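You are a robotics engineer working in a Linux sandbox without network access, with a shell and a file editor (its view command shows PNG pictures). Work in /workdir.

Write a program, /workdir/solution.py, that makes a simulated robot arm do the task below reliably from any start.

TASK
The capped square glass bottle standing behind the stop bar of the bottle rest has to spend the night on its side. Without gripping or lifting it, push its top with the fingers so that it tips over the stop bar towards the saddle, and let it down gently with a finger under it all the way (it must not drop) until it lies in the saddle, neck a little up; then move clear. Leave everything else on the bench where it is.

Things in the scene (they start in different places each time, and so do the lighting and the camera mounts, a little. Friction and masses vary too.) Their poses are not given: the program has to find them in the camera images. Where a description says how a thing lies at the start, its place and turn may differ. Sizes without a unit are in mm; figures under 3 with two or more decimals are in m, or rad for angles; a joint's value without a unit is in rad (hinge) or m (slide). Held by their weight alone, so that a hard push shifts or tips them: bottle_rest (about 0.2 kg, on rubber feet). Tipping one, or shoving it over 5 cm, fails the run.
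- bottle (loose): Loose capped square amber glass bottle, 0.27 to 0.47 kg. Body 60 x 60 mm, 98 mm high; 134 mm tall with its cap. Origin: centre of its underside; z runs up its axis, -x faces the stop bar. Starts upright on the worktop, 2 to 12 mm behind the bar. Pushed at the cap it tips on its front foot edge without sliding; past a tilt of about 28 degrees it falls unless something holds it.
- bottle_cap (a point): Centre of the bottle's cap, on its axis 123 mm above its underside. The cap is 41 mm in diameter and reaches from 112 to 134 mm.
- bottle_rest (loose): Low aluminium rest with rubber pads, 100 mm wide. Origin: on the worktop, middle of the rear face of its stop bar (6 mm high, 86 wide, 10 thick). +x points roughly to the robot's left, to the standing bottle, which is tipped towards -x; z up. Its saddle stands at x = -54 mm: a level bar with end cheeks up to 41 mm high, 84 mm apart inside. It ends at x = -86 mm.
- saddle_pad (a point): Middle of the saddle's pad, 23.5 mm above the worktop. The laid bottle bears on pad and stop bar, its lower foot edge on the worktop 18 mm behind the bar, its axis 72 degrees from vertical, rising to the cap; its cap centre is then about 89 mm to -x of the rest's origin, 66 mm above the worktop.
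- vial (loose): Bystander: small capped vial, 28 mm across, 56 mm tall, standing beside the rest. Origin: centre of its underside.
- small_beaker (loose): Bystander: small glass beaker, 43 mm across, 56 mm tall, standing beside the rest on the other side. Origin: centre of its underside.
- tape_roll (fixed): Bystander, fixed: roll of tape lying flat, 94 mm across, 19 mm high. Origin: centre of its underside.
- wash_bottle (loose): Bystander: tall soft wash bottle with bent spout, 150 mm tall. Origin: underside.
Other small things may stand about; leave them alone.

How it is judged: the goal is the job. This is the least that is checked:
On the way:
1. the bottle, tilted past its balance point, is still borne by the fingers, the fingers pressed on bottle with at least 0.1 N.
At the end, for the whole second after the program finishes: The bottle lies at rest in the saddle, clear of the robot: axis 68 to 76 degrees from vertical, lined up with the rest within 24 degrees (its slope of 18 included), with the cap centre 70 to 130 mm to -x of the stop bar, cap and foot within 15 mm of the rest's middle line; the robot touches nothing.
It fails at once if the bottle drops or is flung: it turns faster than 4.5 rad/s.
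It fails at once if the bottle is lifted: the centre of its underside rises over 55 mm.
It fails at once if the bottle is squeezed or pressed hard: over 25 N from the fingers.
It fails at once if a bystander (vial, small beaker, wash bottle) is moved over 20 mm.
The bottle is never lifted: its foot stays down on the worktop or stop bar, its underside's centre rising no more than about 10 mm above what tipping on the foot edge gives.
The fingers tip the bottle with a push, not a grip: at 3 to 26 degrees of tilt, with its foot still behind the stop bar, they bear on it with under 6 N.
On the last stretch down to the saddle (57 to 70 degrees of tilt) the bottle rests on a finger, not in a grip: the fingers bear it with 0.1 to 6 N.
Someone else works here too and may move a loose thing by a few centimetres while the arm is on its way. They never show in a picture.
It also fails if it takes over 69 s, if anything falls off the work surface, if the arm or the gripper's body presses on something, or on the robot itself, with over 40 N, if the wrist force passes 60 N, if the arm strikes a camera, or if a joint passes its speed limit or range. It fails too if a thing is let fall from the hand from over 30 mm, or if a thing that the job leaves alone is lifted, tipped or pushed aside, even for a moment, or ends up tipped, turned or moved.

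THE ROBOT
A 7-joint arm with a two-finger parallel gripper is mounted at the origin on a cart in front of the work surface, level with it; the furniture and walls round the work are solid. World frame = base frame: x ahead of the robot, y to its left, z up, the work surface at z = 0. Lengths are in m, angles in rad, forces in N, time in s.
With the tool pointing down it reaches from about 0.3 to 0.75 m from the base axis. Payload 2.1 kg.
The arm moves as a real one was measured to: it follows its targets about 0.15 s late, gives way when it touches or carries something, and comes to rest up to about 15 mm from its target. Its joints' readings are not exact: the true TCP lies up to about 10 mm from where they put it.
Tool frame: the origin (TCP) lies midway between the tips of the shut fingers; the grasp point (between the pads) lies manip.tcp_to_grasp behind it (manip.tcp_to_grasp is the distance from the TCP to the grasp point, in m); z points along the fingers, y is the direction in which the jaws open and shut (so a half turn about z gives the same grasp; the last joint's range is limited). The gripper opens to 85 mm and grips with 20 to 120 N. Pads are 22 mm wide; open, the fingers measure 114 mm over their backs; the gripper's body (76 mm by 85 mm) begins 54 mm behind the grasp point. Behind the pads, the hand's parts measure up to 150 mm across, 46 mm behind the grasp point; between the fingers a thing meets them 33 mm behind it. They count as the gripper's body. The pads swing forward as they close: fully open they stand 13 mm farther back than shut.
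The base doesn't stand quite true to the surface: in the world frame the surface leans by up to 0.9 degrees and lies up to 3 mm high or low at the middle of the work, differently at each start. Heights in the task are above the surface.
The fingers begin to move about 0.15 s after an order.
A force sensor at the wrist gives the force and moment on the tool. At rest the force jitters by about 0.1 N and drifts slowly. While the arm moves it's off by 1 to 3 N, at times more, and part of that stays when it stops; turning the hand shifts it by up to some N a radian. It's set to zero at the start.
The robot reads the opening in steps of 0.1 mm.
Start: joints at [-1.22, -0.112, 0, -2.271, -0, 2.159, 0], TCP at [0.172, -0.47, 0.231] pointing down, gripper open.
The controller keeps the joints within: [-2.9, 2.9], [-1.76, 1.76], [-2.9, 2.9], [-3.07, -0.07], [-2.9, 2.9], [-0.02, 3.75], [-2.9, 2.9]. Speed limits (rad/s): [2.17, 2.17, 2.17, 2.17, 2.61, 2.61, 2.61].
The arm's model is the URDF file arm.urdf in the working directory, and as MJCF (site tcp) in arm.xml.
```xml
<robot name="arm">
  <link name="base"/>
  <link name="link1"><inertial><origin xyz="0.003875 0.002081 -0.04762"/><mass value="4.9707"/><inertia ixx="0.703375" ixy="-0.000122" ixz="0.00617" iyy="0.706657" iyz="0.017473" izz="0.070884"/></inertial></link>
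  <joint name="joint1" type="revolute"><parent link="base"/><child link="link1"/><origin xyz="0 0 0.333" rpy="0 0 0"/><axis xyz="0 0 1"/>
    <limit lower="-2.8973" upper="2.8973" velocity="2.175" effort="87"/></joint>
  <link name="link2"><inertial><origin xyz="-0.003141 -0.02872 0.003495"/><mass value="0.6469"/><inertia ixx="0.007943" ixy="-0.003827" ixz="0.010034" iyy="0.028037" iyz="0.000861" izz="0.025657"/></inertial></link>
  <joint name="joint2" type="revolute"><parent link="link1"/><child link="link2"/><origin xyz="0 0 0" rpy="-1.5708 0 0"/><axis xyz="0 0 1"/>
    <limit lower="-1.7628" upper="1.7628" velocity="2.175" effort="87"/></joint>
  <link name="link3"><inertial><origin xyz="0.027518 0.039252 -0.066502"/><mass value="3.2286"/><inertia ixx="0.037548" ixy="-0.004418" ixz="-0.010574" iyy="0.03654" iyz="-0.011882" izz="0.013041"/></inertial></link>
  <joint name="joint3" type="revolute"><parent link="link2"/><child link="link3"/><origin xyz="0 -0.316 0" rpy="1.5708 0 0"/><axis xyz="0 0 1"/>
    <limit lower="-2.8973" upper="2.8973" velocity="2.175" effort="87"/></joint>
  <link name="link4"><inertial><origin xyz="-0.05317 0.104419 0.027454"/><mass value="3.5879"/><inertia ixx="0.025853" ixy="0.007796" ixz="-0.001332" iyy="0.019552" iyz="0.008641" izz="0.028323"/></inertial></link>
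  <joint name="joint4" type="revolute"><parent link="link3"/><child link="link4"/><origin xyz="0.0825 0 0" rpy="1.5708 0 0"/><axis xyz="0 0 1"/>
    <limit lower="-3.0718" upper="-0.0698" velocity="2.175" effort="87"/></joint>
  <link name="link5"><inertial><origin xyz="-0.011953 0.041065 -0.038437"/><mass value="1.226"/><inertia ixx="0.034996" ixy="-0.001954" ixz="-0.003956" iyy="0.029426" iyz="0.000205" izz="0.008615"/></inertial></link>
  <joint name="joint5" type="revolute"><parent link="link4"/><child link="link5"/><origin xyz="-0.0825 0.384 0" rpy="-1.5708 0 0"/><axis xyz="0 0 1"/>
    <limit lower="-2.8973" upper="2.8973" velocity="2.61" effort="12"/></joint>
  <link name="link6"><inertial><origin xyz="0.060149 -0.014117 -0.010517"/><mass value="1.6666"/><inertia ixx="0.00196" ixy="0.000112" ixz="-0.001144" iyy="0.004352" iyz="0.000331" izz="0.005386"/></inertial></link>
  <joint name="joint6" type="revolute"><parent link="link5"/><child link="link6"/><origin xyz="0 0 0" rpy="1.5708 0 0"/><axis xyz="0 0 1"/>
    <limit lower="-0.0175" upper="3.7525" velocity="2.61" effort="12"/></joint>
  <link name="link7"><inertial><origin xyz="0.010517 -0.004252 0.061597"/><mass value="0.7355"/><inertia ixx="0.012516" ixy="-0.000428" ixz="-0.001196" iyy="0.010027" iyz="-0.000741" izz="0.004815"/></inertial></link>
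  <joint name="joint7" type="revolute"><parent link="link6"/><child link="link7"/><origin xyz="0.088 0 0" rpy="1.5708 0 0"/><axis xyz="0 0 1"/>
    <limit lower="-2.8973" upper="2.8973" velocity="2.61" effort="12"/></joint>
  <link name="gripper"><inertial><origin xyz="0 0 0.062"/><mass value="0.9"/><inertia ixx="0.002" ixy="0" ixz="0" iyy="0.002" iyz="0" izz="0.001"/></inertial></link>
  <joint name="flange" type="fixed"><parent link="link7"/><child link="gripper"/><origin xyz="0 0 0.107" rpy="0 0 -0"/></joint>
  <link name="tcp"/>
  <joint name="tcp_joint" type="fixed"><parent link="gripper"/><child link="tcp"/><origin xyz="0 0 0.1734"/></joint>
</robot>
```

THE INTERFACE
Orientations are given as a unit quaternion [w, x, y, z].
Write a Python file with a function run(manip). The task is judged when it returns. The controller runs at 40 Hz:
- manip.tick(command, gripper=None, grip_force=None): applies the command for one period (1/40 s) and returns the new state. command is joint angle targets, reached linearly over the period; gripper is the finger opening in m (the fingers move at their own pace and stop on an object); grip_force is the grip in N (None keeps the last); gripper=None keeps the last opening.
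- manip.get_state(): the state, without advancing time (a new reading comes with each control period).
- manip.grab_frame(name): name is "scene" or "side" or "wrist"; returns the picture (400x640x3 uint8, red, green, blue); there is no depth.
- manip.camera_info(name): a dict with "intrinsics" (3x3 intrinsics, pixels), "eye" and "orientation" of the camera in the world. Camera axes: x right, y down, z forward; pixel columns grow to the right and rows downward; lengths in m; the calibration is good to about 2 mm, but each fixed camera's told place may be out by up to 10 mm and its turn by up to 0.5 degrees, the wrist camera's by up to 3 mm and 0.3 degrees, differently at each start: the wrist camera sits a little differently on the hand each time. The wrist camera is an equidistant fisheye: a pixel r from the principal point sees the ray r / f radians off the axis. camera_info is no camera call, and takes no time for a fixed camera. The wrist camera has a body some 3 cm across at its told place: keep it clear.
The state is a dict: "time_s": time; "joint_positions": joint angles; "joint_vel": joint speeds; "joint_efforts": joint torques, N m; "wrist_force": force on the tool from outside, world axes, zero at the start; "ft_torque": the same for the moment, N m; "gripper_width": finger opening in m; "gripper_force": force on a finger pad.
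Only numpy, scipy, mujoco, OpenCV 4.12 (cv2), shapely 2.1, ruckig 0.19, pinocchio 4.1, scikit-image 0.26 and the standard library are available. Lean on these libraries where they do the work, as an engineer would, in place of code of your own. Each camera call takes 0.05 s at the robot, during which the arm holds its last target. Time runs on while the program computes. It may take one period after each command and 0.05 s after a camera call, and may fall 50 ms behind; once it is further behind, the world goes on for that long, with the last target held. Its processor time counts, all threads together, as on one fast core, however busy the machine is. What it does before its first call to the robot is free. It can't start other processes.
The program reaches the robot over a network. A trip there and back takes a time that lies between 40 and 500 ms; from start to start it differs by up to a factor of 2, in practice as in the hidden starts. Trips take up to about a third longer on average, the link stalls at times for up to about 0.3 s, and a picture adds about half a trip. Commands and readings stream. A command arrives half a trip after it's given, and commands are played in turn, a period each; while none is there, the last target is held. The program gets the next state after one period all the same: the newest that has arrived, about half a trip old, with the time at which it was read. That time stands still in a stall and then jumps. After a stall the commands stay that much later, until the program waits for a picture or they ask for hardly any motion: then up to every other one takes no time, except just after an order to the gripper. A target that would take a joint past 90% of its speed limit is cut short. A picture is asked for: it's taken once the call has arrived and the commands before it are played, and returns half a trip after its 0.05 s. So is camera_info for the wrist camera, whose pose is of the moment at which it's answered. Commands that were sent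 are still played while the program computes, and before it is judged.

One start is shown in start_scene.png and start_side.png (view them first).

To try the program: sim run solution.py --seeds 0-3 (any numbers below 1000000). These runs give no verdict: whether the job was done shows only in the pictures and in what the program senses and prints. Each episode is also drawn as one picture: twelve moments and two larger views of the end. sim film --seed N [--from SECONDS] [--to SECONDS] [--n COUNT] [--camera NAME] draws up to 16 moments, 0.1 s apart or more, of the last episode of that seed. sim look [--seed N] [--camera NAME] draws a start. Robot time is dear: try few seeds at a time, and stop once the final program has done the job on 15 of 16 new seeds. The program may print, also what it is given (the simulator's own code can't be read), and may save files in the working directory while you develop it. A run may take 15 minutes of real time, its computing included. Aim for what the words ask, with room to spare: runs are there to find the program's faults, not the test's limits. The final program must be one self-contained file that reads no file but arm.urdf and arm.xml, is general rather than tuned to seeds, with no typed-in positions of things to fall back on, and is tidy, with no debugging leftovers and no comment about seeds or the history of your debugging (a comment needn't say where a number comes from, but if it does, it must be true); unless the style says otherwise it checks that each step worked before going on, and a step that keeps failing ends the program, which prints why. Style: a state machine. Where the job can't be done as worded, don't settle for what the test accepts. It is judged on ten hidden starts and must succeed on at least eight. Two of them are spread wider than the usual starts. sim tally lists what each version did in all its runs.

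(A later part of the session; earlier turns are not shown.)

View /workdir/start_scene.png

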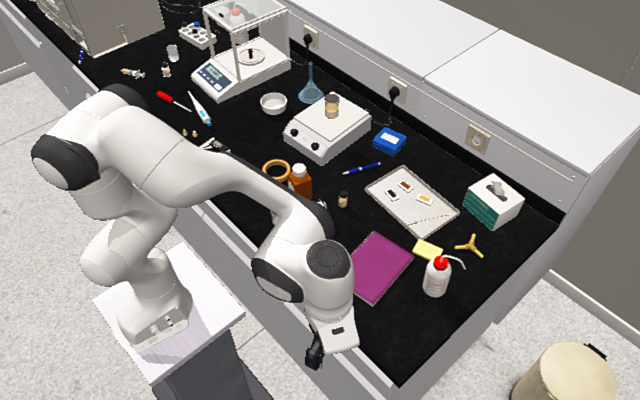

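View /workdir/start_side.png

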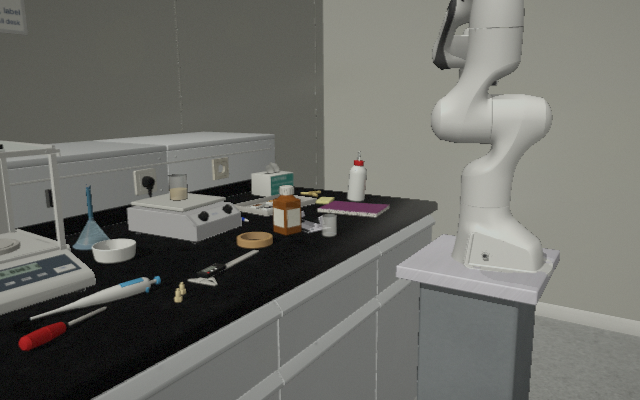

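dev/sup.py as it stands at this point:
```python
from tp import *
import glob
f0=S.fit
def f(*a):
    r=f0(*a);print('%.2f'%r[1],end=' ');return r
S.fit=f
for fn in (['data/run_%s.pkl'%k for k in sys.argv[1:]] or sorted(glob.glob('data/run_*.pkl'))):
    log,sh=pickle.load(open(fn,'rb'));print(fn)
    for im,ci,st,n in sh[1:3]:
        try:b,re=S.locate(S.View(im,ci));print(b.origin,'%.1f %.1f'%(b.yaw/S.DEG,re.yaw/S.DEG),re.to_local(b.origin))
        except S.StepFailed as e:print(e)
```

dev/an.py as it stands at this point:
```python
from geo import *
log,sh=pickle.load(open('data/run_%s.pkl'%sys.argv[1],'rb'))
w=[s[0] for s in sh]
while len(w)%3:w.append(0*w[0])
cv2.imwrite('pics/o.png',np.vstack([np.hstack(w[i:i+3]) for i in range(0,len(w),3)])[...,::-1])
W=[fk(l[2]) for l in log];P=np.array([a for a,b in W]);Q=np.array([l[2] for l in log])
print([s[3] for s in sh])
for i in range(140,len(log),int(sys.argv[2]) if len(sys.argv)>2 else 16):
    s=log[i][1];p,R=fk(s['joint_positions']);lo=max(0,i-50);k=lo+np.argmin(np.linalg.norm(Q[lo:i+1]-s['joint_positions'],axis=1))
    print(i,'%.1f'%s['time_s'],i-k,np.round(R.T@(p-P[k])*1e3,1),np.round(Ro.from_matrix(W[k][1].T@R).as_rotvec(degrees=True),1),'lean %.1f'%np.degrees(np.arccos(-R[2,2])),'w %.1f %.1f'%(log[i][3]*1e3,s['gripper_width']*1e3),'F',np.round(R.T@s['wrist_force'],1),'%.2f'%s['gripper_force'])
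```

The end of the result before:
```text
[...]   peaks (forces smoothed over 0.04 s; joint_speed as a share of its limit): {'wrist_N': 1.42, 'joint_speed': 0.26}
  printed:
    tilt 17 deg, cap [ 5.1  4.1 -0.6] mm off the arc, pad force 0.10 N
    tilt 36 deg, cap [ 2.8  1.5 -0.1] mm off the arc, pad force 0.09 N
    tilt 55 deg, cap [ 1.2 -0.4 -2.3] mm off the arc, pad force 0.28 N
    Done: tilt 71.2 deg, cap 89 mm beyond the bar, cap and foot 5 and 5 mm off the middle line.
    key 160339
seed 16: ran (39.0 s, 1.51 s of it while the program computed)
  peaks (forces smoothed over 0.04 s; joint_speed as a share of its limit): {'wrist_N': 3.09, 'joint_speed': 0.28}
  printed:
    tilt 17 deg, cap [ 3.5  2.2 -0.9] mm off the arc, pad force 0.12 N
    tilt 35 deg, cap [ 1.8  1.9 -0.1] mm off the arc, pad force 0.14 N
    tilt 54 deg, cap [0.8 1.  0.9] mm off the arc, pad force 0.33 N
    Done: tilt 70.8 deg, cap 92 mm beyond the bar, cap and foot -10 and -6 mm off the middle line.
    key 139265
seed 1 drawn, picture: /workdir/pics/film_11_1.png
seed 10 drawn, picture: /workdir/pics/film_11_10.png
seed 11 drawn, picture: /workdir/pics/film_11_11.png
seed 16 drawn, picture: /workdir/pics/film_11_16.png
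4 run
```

```bash
cd /workdir; python dev/sup.py 140797 139265 160339; python dev/an.py 139265 12 | tail -42; cp pics/o.png pics/o2.png;  python dev/an.py 140797 8 | tail -125
```

View /workdir/pics/o.png

View /workdir/pics/o2.png

```text
data/run_140797.pkl
0.98 1.00 [ 0.5508 -0.0359  0.0027] 80.7 78.4 [ 0.0383 -0.0024  0.    ]
0.93 0.96 [ 0.5504 -0.0341  0.0017] 81.1 78.8 [ 0.0378 -0.0029  0.    ]
data/run_139265.pkl
0.96 0.90 [0.468  0.0293 0.004 ] 89.1 86.7 [ 0.0402 -0.0039  0.    ]
0.93 0.78 [0.468  0.0307 0.0043] 89.2 86.6 [ 0.0401 -0.0037  0.    ]
data/run_160339.pkl
0.95 0.91 [ 0.5379 -0.0021 -0.0025] 72.1 73.5 [0.0346 0.0052 0.    ]
0.92 0.84 [ 0.5376 -0.0009 -0.0035] 71.8 73.7 [0.0346 0.0045 0.    ]
800 24.0 20 [ 0.4 -0.3  0.4] [ 0.  0. -0.] lean 39.9 w 68.5 60.6 F [ 0.9 -0.5  0.2] 0.06
812 24.3 19 [ 0.4 -0.3  0.5] [-0.  0. -0.] lean 40.4 w 74.7 67.3 F [ 0.8  0.1 -0.1] 0.28
824 24.6 19 [ 0.5 -0.1  0.4] [-0.1  0.  -0. ] lean 40.9 w 79.8 73.4 F [ 0.3 -0.4  0.6] 0.14
836 24.9 18 [0.4 0.2 0.2] [-0.1  0.  -0. ] lean 41.5 w 83.5 79.0 F [ 0.6  0.2 -0. ] 0.31
848 25.2 18 [ 0.3  0.5 -0. ] [-0.1  0.  -0. ] lean 42.0 w 85.0 82.9 F [ 0.5 -0.1  0.3] 0.32
860 25.5 19 [ 0.1  0.9 -0.3] [-0.1  0.  -0. ] lean 42.5 w 85.0 84.8 F [0.  0.1 0.2] 0.29
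872 25.8 18 [-0.1  0.7 -0.5] [-0.1  0.1  0. ] lean 43.0 w 85.0 85.0 F [ 0.5 -0.3  0.1] 0.29
884 26.1 18 [-0.1  0.5 -0.5] [-0.   0.1  0.1] lean 43.6 w 85.0 85.0 F [0.5 0.2 0.1] 0.31
896 26.4 19 [ 0.1  0.2 -0.4] [0.  0.1 0.1] lean 44.1 w 85.0 85.0 F [0.6 0.2 0.9] 0.32
908 26.7 25 [ 0.3 -0.2 -0.3] [0. 0. 0.] lean 44.2 w 85.0 85.0 F [-0.   0.   0.3] 0.33
920 27.5 37 [ 0.2 -0.3 -0.3] [0. 0. 0.] lean 44.2 w 85.0 85.0 F [0.2 0.1 0.5] 0.33
932 27.8 49 [ 0.2 -0.2 -0.3] [0. 0. 0.] lean 44.2 w 85.0 85.0 F [0.3 0.1 0.1] 0.33
944 28.1 23 [ 0.   0.1 -0.3] [0. 0. 0.] lean 44.3 w 85.0 85.0 F [ 0.4 -0.   0.6] 0.31
956 28.4 18 [-0.1  0.4  0.1] [0. 0. 0.] lean 44.8 w 85.0 85.0 F [ 0.4 -0.3  0.9] 0.30
968 28.7 17 [-0.   0.1  0.5] [0. 0. 0.] lean 45.4 w 85.0 85.0 F [ 0.5 -0.1  0.7] 0.29
980 29.0 17 [ 0.1 -0.1  0.5] [0. 0. 0.] lean 45.9 w 85.0 85.0 F [0.5 0.3 0.9] 0.30
992 29.3 17 [ 0.1 -0.1  0.4] [-0.  0. -0.] lean 46.4 w 85.0 85.0 F [ 0.2 -0.4  1.3] 0.31
1004 29.6 18 [0.1 0.  0.4] [-0.  0. -0.] lean 46.9 w 85.0 85.0 F [0.2 0.1 1.2] 0.33
1016 29.9 18 [0.1 0.2 0.2] [-0.  0. -0.] lean 47.4 w 85.0 85.0 F [ 0.4 -0.3  0.9] 0.34
1028 30.2 18 [0.2 0.3 0. ] [-0.  0. -0.] lean 47.9 w 85.0 85.0 F [-0.1  0.7  0.5] 0.37
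1040 30.5 18 [0.2 0.3 0. ] [-0.  0. -0.] lean 48.4 w 85.0 85.0 F [0.1 0.2 0.2] 0.39
1052 30.8 18 [ 0.3  0.3 -0.1] [-0.1  0.  -0. ] lean 48.9 w 85.0 85.0 F [0.2 0.4 0.2] 0.41
1064 31.1 19 [ 0.2  0.3 -0.1] [-0.1  0.  -0. ] lean 49.4 w 85.0 85.0 F [1.  0.4 0.5] 0.43
1076 31.4 18 [ 0.1 -0.3 -0.2] [ 0. -0. -0.] lean 50.0 w 85.0 85.0 F [ 0.3 -0.9  0.5] 0.00
1088 31.7 20 [ 0.2 -1.  -0.2] [ 0.1 -0.  -0. ] lean 50.6 w 85.0 85.0 F [ 0.7 -1.  -0. ] 0.00
1100 32.0 20 [ 0.3 -1.  -0.1] [ 0.1 -0.  -0. ] lean 51.1 w 85.0 85.0 F [ 0.5 -0.6  0.5] 0.00
1112 32.3 24 [ 0.5 -1.2 -0.1] [ 0.1 -0.  -0. ] lean 51.3 w 85.0 85.0 F [ 0.4 -0.6  0.3] 0.00
1124 32.6 36 [ 0.5 -1.1 -0. ] [ 0.1 -0.  -0. ] lean 51.3 w 85.0 85.0 F [ 0.5 -0.6  0.4] 0.00
1136 32.9 48 [ 0.5 -1.1 -0. ] [ 0.1 -0.  -0. ] lean 51.3 w 85.0 85.0 F [ 0.2 -0.7  0.4] 0.00
1148 33.2 50 [ 0.5 -1.6 -0.2] [-0. -0. -0.] lean 51.3 w 85.0 85.0 F [ 0.4 -0.4  0.2] 0.00
1160 33.5 14 [ 0.5 -1.4  0.1] [-0. -0. -0.] lean 51.3 w 85.0 85.0 F [ 0.4 -0.2  0.5] 0.00
1172 33.8 14 [ 0.5 -0.6 -0. ] [ 0.   0.  -0.1] lean 51.3 w 85.0 85.0 F [ 0.2 -0.1  0.2] 0.00
1184 34.1 14 [ 0.5 -0.4 -0.5] [ 0.   0.1 -0. ] lean 51.3 w 85.0 85.0 F [ 0.4 -0.1  0.7] 0.00
1196 34.4 14 [ 0.3 -0.3 -0.2] [-0.  0. -0.] lean 51.3 w 85.0 85.0 F [ 0.2 -0.4  0.4] 0.00
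1208 34.7 14 [ 0.1 -0.2 -0.4] [-0.  0. -0.] lean 51.3 w 85.0 85.0 F [ 0.5 -0.5  0.1] 0.00
1220 34.9 17 [ 0.  -0.2 -0.1] [-0.  0. -0.] lean 51.3 w 85.0 85.0 F [-0.1 -0.9  0.7] 0.00
1232 35.3 7 [-0.1 -0.2  0.3] [ 0.  -0.1 -0. ] lean 51.3 w 85.0 85.0 F [ 0.3 -0.5  0.6] 0.00
1244 35.6 15 [-0.3 -0.2  0.4] [ 0.1 -0.1  0. ] lean 51.4 w 85.0 85.0 F [ 0.1 -0.6  0.3] 0.00
1256 35.9 15 [-0.1 -0.3  0.3] [ 0.1 -0.2 -0.1] lean 51.4 w 85.0 85.0 F [ 0.8 -0.5  0.4] 0.00
1268 36.2 15 [ 0.4 -0.9 -0.8] [ 0.  -0.2 -0.1] lean 51.3 w 85.0 85.0 F [-0.1 -0.6  0.2] 0.00
1280 36.5 14 [ 0.   0.1 -0.2] [-0.1 -0.2 -0.1] lean 51.2 w 85.0 85.0 F [ 0.7 -0.6  0.4] 0.00
1292 36.8 11 [-0.5  0.3 -0. ] [-0.2 -0.2 -0.1] lean 51.1 w 85.0 85.0 F [ 0.5 -1.1  0.6] 0.00
300 9.4 16 [-0.3 -0.2  0.6] [ 0. -0.  0.] lean 0.1 w 85.0 85.3 F [0.1 0.7 0.4] 0.00
308 9.7 15 [-0.2 -0.1 -0.1] [ 0. -0.  0.] lean 0.0 w 85.0 85.3 F [ 0.1  0.  -0.1] 0.00
316 9.8 16 [-0.  -0.1 -0. ] [ 0. -0.  0.] lean 0.0 w 85.0 85.3 F [-0.4  0.4 -0.2] 0.00
324 10.1 18 [ 0.2 -0.1  0. ] [ 0. -0.  0.] lean 0.0 w 85.0 85.3 F [-0.4  0.5  0.3] 0.00
332 10.2 22 [ 0.4 -0.1 -0.1] [ 0.  0. -0.] lean 0.0 w 85.0 85.3 F [ 0.   0.8 -0.1] 0.00
340 11.5 29 [ 0.5 -0.1 -0.3] [ 0.  0. -0.] lean 0.0 w 85.0 85.3 F [-0.1  0.5 -0.1] 0.00
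348 11.7 37 [ 0.5 -0.1 -0.3] [ 0.  0. -0.] lean 0.0 w 83.2 85.3 F [-0.   0.2 -0.1] 0.00
356 11.9 45 [ 0.5 -0.1 -0.3] [ 0.  0. -0.] lean 0.0 w 77.5 84.9 F [-0.   0.3  0. ] 0.00
364 12.1 13 [ 0.7  0.2 -0.5] [-0.  0. -0.] lean 0.0 w 68.5 82.4 F [0.3 0.4 0.2] 0.00
372 12.3 14 [ 0.5  0.4 -0.6] [-0.1  0.  -0.1] lean 0.1 w 59.5 76.7 F [0.3 0.9 0.3] 0.00
380 12.5 13 [ 0.3 -0.  -0.7] [-0.2  0.  -0.1] lean 0.2 w 53.8 66.9 F [0.1 0.7 0. ] 0.00
388 12.7 13 [ 0.2  0.2 -0.8] [-0.2  0.  -0.1] lean 0.2 w 52.0 58.9 F [0.5 0.4 0.2] 0.00
396 12.9 8 [ 0.1  0.3 -0.8] [-0.1  0.  -0.1] lean 0.1 w 52.0 53.4 F [ 0.3  0.6 -0.3] 0.00
404 13.0 11 [-0.   0.2 -1. ] [-0.1  0.  -0.1] lean 0.1 w 52.0 52.5 F [ 0.4  0.3 -0.2] 0.00
412 13.3 19 [-0.   0.2 -1. ] [-0.1  0.   0. ] lean 0.1 w 52.0 52.0 F [ 0.3  0.3 -0. ] 0.00
420 13.5 19 [-0.   0.3 -0.9] [-0.  -0.   0.1] lean 0.1 w 52.0 52.0 F [ 0.2  0.2 -0.2] 0.00
428 13.7 19 [ 0.3  0.7 -0.6] [-0.   0.   0.1] lean 0.7 w 52.0 52.0 F [-0.1  0.1  0. ] 0.00
436 13.9 19 [ 0.4  1.2 -0.5] [-0.   0.   0.1] lean 1.8 w 51.8 52.0 F [ 0.4 -0.8  0.8] 0.36
444 14.1 19 [0.4 0.3 0.1] [ 0.1 -0.   0.1] lean 3.2 w 51.2 52.0 F [ 0.1 -0.5  0.3] 0.39
452 14.3 20 [0.2 0.6 0.1] [ 0.1 -0.   0.1] lean 4.5 w 50.2 52.0 F [-0.  -1.   0.5] 0.36
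460 14.5 20 [0.1 0.5 0.1] [ 0.  -0.   0.1] lean 5.8 w 48.9 51.5 F [0.4 0.2 0.8] 0.32
468 14.7 19 [0.  0.4 0.1] [-0.1 -0.   0.1] lean 7.3 w 47.6 50.5 F [ 0.1 -0.8  0.5] 0.29
476 14.9 19 [ 0.   0.5 -0.1] [-0.  0.  0.] lean 8.7 w 46.4 49.3 F [ 0.5 -0.4  0.7] 0.31
484 15.1 19 [-0.3  0.8 -0.4] [-0.  0.  0.] lean 10.1 w 45.4 47.9 F [ 0.9 -0.5  0.7] 0.31
492 15.3 19 [-0.4  0.6 -0.4] [-0.1  0.   0. ] lean 11.4 w 44.7 46.7 F [-0.3 -0.7  0.7] 0.29
500 15.5 19 [-0.4  0.8 -0.5] [-0.1  0.  -0. ] lean 12.9 w 44.5 45.6 F [ 0.1 -0.7  0.4] 0.30
508 15.7 19 [-0.4  0.5 -0.5] [-0.2 -0.  -0. ] lean 14.2 w 44.5 44.8 F [-0.5  0.  -0.5] 0.22
516 15.9 20 [-0.5  0.8 -0.5] [-0.1 -0.  -0. ] lean 15.5 w 44.5 44.5 F [0.8 0.1 0.3] 0.21
524 16.1 19 [-0.6  0.7 -0.3] [-0.2 -0.  -0. ] lean 17.0 w 44.5 44.5 F [ 0.2  0.1 -0. ] 0.18
532 16.3 20 [-0.5  0.8 -0.3] [-0.1 -0.  -0.1] lean 18.2 w 44.5 44.5 F [-0.  0.  0.] 0.16
540 16.5 20 [-0.2  0.4 -0.2] [-0.1  0.  -0.1] lean 19.3 w 44.5 44.5 F [ 0.3 -0.2  0.2] 0.15
548 16.7 21 [ 0.1 -0.5  0. ] [-0.   0.  -0.1] lean 19.8 w 44.5 44.5 F [-0.1  0.1 -0. ] 0.14
556 17.4 26 [ 0.3 -1.3  0.2] [ 0.   0.  -0.2] lean 20.0 w 44.5 44.5 F [-0.1  0.2 -0.2] 0.14
564 17.6 34 [ 0.3 -1.3  0.2] [ 0.   0.  -0.2] lean 20.0 w 44.5 44.5 F [-0.   0.  -0.1] 0.14
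572 17.8 39 [ 0.3 -1.2  0.1] [ 0.   0.  -0.1] lean 20.0 w 44.5 44.5 F [ 0.  -0.2 -0.1] 0.13
580 18.0 16 [ 0.1 -0.7 -0. ] [-0.   0.  -0.1] lean 20.2 w 44.5 44.5 F [ 0.2 -0.2 -0.2] 0.13
588 18.2 16 [ 0.   0.2 -0.3] [-0.   0.1 -0. ] lean 20.9 w 44.5 44.5 F [ 0.3  0.5 -0.1] 0.17
596 18.4 16 [ 0.   0.5 -0.6] [-0.2  0.1 -0. ] lean 21.8 w 44.5 44.5 F [ 0.  -0.4 -0.5] 0.18
604 18.6 16 [-0.   1.1 -0.6] [-0.1  0.1  0. ] lean 23.0 w 44.5 44.5 F [-0.1  0.5  0.6] 0.12
612 18.8 16 [-0.   1.2 -0.4] [-0.1  0.1  0. ] lean 24.2 w 44.5 44.5 F [0.2 0.4 0.6] 0.10
620 19.0 17 [-0.1  1.2 -0.3] [-0.1  0.1  0. ] lean 25.3 w 44.5 44.5 F [0.3 0.2 0.2] 0.07
628 19.2 18 [-0.1  1.4 -0.3] [-0.   0.1  0. ] lean 26.4 w 44.5 44.5 F [-0.1  0.4  0.1] 0.04
636 19.4 17 [-0.1  1.3 -0.4] [-0.   0.1 -0. ] lean 27.8 w 44.5 44.5 F [ 0.1 -0.  -0.4] 0.01
644 19.6 17 [-0.1  1.2 -0.3] [-0.1  0.1 -0. ] lean 28.9 w 44.5 44.5 F [-0.2  0.3  0. ] 0.00
652 19.8 17 [-0.1  1.4 -0.4] [-0.   0.1 -0. ] lean 30.2 w 44.5 44.5 F [ 0.2 -0.4 -0.4] 0.00
660 20.0 17 [-0.2  1.2 -0.3] [-0.1  0.  -0. ] lean 31.3 w 44.5 44.5 F [-0.   0.9 -0.2] 0.09
668 20.2 17 [-0.3  1.2 -0.1] [-0.1  0.  -0. ] lean 32.5 w 44.5 44.5 F [-0.3  0.4 -0.1] 0.11
676 20.4 17 [-0.4  1.1 -0. ] [-0.1  0.  -0. ] lean 33.7 w 44.5 44.5 F [-0.3  0.6 -0.1] 0.14
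684 20.6 18 [-0.4  1.2  0. ] [-0.1 -0.  -0. ] lean 34.8 w 44.5 44.5 F [ 0.1  0.8 -0.2] 0.16
692 20.8 18 [-0.4  1.2 -0. ] [-0.1 -0.  -0. ] lean 36.0 w 44.5 44.5 F [0.4 1.  0.1] 0.19
700 21.0 18 [-0.2  1.   0.1] [-0.1 -0.  -0. ] lean 37.0 w 44.5 44.5 F [-0.2  0.5 -0. ] 0.21
708 21.2 20 [0.3 0.3 0.2] [-0.1 -0.  -0.1] lean 37.6 w 44.5 44.5 F [-0.4  0.8 -0.2] 0.21
716 21.4 25 [ 0.5 -0.4  0.3] [-0.  -0.  -0.1] lean 37.8 w 44.5 44.5 F [-0.4  0.7  0.1] 0.20
724 22.1 33 [ 0.6 -0.8  0.3] [-0.  -0.  -0.1] lean 37.8 w 44.5 44.5 F [-0.3  0.9 -0. ] 0.20
732 22.4 41 [ 0.6 -0.8  0.3] [-0.  -0.  -0.1] lean 37.8 w 44.6 44.5 F [-0.4  0.6 -0. ] 0.20
740 22.6 49 [ 0.5 -0.6  0.3] [ 0.  -0.  -0.1] lean 37.8 w 45.0 44.5 F [-0.   0.9  0.2] 0.20
748 22.8 50 [ 0.4 -0.1  0.3] [-0.1  0.  -0.1] lean 37.9 w 46.5 44.6 F [0.2 0.8 0.4] 0.23
756 23.0 21 [0.2 0.7 0.3] [-0.1  0.  -0. ] lean 38.1 w 48.9 45.2 F [ 0.1  0.7 -0.1] 0.22
764 23.2 20 [0.2 0.7 0.3] [-0.1  0.  -0. ] lean 38.4 w 52.1 46.9 F [ 0.2  0.9 -0.2] 0.34
772 23.4 20 [0.3 0.4 0.3] [-0.1  0.1 -0. ] lean 38.8 w 55.8 49.5 F [-0.1  1.1 -0.1] 0.34
780 23.6 21 [0.4 0.2 0.3] [-0.   0.1 -0. ] lean 39.1 w 59.9 52.9 F [ 0.6  0.6 -0.3] 0.35
788 23.8 21 [0.4 0.  0.4] [-0.   0.1 -0. ] lean 39.5 w 64.2 56.7 F [0.5 0.7 0. ] 0.37
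796 24.0 22 [ 0.5 -0.   0.5] [-0.   0.1 -0. ] lean 39.8 w 68.5 60.6 F [ 0.2  0.4 -0.1] 0.16
804 24.2 21 [ 0.6 -0.4  0.5] [-0.   0.1 -0. ] lean 40.2 w 72.7 65.1 F [ 0.6  0.8 -0.2] 0.38
812 24.4 21 [ 0.6 -0.3  0.5] [-0.   0.1 -0. ] lean 40.5 w 76.5 69.4 F [ 0.4  1.  -0.3] 0.37
820 24.6 21 [ 0.5 -0.2  0.5] [-0.  0. -0.] lean 40.9 w 79.8 73.5 F [ 0.2  0.7 -0.2] 0.38
828 24.8 21 [0.2 0.  0.6] [-0.  0. -0.] lean 41.2 w 82.5 77.3 F [ 0.3  0.5 -0.2] 0.38
836 25.0 21 [-0.   0.2  0.6] [-0. -0. -0.] lean 41.6 w 84.3 80.4 F [ 0.2  0.6 -0. ] 0.38
844 25.2 21 [-0.2  0.4  0.4] [-0. -0. -0.] lean 41.9 w 85.0 82.7 F [-0.2  1.3  0.3] 0.38
852 25.4 20 [-0.3  0.6  0.1] [-0.1 -0.   0. ] lean 42.3 w 85.0 84.4 F [0.3 0.7 0.3] 0.30
860 25.6 19 [-0.5  1.  -0.2] [-0.1 -0.1  0. ] lean 42.6 w 85.0 85.0 F [0.2 1.1 0.5] 0.34
868 25.8 19 [-0.4  1.  -0.3] [-0.1 -0.   0. ] lean 43.0 w 85.0 85.0 F [-0.2  0.9  0.4] 0.35
876 26.0 20 [-0.4  1.  -0.2] [-0.1 -0.   0. ] lean 43.3 w 85.0 85.0 F [0.1 0.9 0.5] 0.36
884 26.2 20 [-0.3  0.8 -0.1] [-0.1 -0.   0. ] lean 43.7 w 85.0 85.0 F [0.2 1.  0.3] 0.36
892 26.3 24 [-0.2  0.5 -0. ] [-0.1 -0.   0. ] lean 43.8 w 85.0 85.0 F [-0.2  1.1  0.4] 0.37
900 26.6 24 [ 0.1 -0.   0. ] [-0. -0. -0.] lean 44.1 w 85.0 85.0 F [0.3 1.1 0.4] 0.39
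908 27.3 31 [ 0.1 -0.2 -0. ] [-0. -0. -0.] lean 44.1 w 85.0 85.0 F [-0.2  0.9  0.5] 0.39
916 27.5 39 [ 0.1 -0.2 -0. ] [-0. -0. -0.] lean 44.1 w 85.0 85.0 F [-0.1  0.9  0.4] 0.39
924 27.7 47 [ 0.1 -0.2 -0. ] [-0. -0. -0.] lean 44.1 w 85.0 85.0 F [0.1 0.9 0.6] 0.39
932 27.9 50 [ 0.1 -0.5 -0.1] [-0.1 -0.  -0. ] lean 44.2 w 85.0 85.0 F [0.  1.1 0.4] 0.38
940 28.1 50 [-0.   0.1 -0. ] [-0. -0. -0.] lean 44.3 w 85.0 85.0 F [0.  1.3 0.6] 0.37
948 28.3 21 [-0.1  0.5  0. ] [-0.  0. -0.] lean 44.5 w 85.0 85.0 F [-0.   0.6  0.6] 0.38
956 28.5 19 [-0.1  0.7  0.1] [-0.  0.  0.] lean 44.9 w 85.0 85.0 F [0.1 0.8 0.7] 0.39
964 28.7 19 [0.  0.6 0.2] [-0.  0.  0.] lean 45.2 w 85.0 85.0 F [-0.   1.   0.7] 0.40
972 28.9 19 [0.1 0.4 0.1] [-0.  0.  0.] lean 45.6 w 85.0 85.0 F [0.2 0.9 0.3] 0.41
980 29.1 19 [0.1 0.3 0.1] [-0.1  0.  -0. ] lean 45.9 w 85.0 85.0 F [0.4 1.3 0.4] 0.41
988 29.3 19 [0.2 0.2 0.1] [-0.1  0.  -0. ] lean 46.3 w 85.0 85.0 F [-0.2  1.1  0.4] 0.41
996 29.5 19 [0.2 0.2 0.1] [-0.   0.1 -0. ] lean 46.6 w 85.0 85.0 F [0.4 0.6 0.5] 0.42
1004 29.7 19 [ 0.3  0.2 -0. ] [-0.   0.1 -0. ] lean 47.0 w 85.0 85.0 F [0.1 1.4 0.5] 0.43
1012 29.9 19 [ 0.3  0.1 -0.1] [-0.   0.1  0. ] lean 47.3 w 85.0 85.0 F [-0.3  1.2  0.7] 0.45
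1020 30.1 19 [ 0.4  0.1 -0.1] [-0.   0.1  0. ] lean 47.7 w 85.0 85.0 F [0.2 1.  0.3] 0.47
1028 30.3 19 [ 0.4  0.1 -0.2] [-0.   0.1  0. ] lean 48.0 w 85.0 85.0 F [0.5 1.  0.3] 0.49
1036 30.5 20 [ 0.5  0.2 -0.2] [0.  0.1 0. ] lean 48.4 w 85.0 85.0 F [0.2 0.9 0.4] 0.51
1044 30.7 19 [ 0.5  0.1 -0.3] [-0.   0.1  0. ] lean 48.7 w 85.0 85.0 F [-0.2  0.8  0.2] 0.53
1052 30.9 20 [ 0.5  0.3 -0.2] [-0.   0.1  0. ] lean 49.1 w 85.0 85.0 F [-0.   1.1  0.1] 0.55
1060 31.1 20 [ 0.4  0.3 -0.2] [-0.   0.1  0. ] lean 49.4 w 85.0 85.0 F [0.3 1.3 0.2] 0.43
1068 31.3 20 [ 0.4 -1.  -0.2] [ 0.1 -0.  -0. ] lean 49.8 w 85.0 85.0 F [0.2 0.  0.2] 0.00
1076 31.5 20 [ 0.4 -1.2 -0.4] [ 0.1 -0.  -0. ] lean 50.2 w 85.0 85.0 F [-0.1  0.6 -0.3] 0.00
1084 31.7 20 [ 0.3 -1.1 -0.4] [ 0.1  0.  -0. ] lean 50.6 w 85.0 85.0 F [-0.1  0.   0.2] 0.00
1092 31.9 21 [ 0.4 -1.1 -0.3] [ 0.1  0.  -0. ] lean 50.9 w 85.0 85.0 F [0.4 0.1 0.1] 0.00
1100 32.1 21 [ 0.6 -1.4 -0.2] [ 0.1  0.  -0. ] lean 51.2 w 85.0 85.0 F [0.1 0.1 0.1] 0.00
1108 32.3 26 [ 0.7 -1.4 -0.2] [ 0.1  0.  -0. ] lean 51.3 w 85.0 85.0 F [ 0.2  0.4 -0.1] 0.00
1116 32.5 33 [ 0.7 -1.4 -0.1] [ 0.1  0.  -0. ] lean 51.3 w 85.0 85.0 F [0.2 0.4 0.1] 0.00
1124 32.7 41 [ 0.7 -1.4 -0.1] [ 0.1  0.  -0. ] lean 51.3 w 85.0 85.0 F [ 0.2  0.4 -0. ] 0.00
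1132 32.9 49 [ 0.7 -1.4 -0.1] [ 0.1  0.  -0. ] lean 51.3 w 85.0 85.0 F [-0.   0.3 -0.1] 0.00
1140 33.1 50 [ 0.7 -1.9 -0.3] [-0.  0. -0.] lean 51.3 w 85.0 85.0 F [ 0.1  0.2 -0.1] 0.00
1148 33.3 10 [ 0.7 -2.  -0.1] [-0.  0. -0.] lean 51.3 w 85.0 85.0 F [-0.1  0.2 -0.1] 0.00
1156 33.5 14 [ 0.6 -1.7 -0.1] [-0.  0. -0.] lean 51.3 w 85.0 85.0 F [-0.   0.3  0.3] 0.00
1164 33.7 14 [ 0.7 -1.1  0. ] [ 0.  0. -0.] lean 51.3 w 85.0 85.0 F [0.4 0.3 0.3] 0.00
1172 33.9 14 [ 0.8 -0.7 -0.1] [ 0.1  0.1 -0.1] lean 51.4 w 85.0 85.0 F [ 0.5  0.3 -0. ] 0.00
1180 34.1 15 [ 0.8 -0.6 -0.4] [ 0.1  0.1 -0.1] lean 51.4 w 85.0 85.0 F [ 0.3  0.4 -0.1] 0.00
1188 34.3 14 [ 0.6 -0.5 -0. ] [ 0.1  0.1 -0. ] lean 51.4 w 85.0 85.0 F [-0.   0.1 -0.1] 0.00
1196 34.5 14 [ 0.4 -0.4 -0.1] [ 0.   0.1 -0. ] lean 51.3 w 85.0 85.0 F [0.5 0.5 0.1] 0.00
1204 34.7 14 [ 0.3 -0.3 -0.4] [ 0.  0. -0.] lean 51.3 w 85.0 85.0 F [0.3 0.1 0.5] 0.00
1212 34.9 13 [ 0.1 -0.3  0.1] [ 0.  0. -0.] lean 51.3 w 85.0 85.0 F [-0.2 -0.1 -0.1] 0.00
1220 35.1 14 [ 0.  -0.3  0.1] [ 0. -0. -0.] lean 51.3 w 85.0 85.0 F [ 0.3  0.5 -0.4] 0.00
1228 35.3 8 [-0.  -0.2  0.2] [ 0. -0. -0.] lean 51.3 w 85.0 85.0 F [ 0.1  0.4 -0.1] 0.00
1236 35.5 14 [-0.2 -0.2  0.3] [ 0.1 -0.1 -0. ] lean 51.4 w 85.0 85.0 F [0.2 0.3 0.3] 0.00
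1244 35.7 16 [-0.1 -0.6  0.1] [ 0.  -0.1 -0. ] lean 51.3 w 85.0 85.0 F [0.2 0.4 0. ] 0.00
1252 35.9 16 [ 0.5 -1.2 -0.4] [ 0.1 -0.1 -0.1] lean 51.4 w 85.0 85.0 F [0.6 0.8 0.4] 0.00
1260 36.1 15 [ 1.1 -1.  -0.7] [ 0.1 -0.1 -0.1] lean 51.4 w 85.0 85.0 F [ 0.6  0.3 -0.6] 0.00
1268 36.3 15 [ 1.1 -0.9 -0.8] [ 0.  -0.1 -0.2] lean 51.3 w 85.0 85.0 F [ 0.1 -0.1 -0.3] 0.00
1276 36.5 14 [ 0.8 -0.1 -0.5] [-0.1 -0.2 -0.2] lean 51.2 w 85.0 85.0 F [-0.1 -0.2  0.1] 0.00
1284 36.7 14 [ 0.4  0.1 -0.5] [-0.1 -0.2 -0.1] lean 51.2 w 85.0 85.0 F [ 0.5  0.1 -0.4] 0.00
1292 36.9 11 [ 0.1 -0.1 -0.6] [-0.1 -0.2 -0.1] lean 51.2 w 85.0 85.0 F [-0.2  0.2 -0.4] 0.00
```

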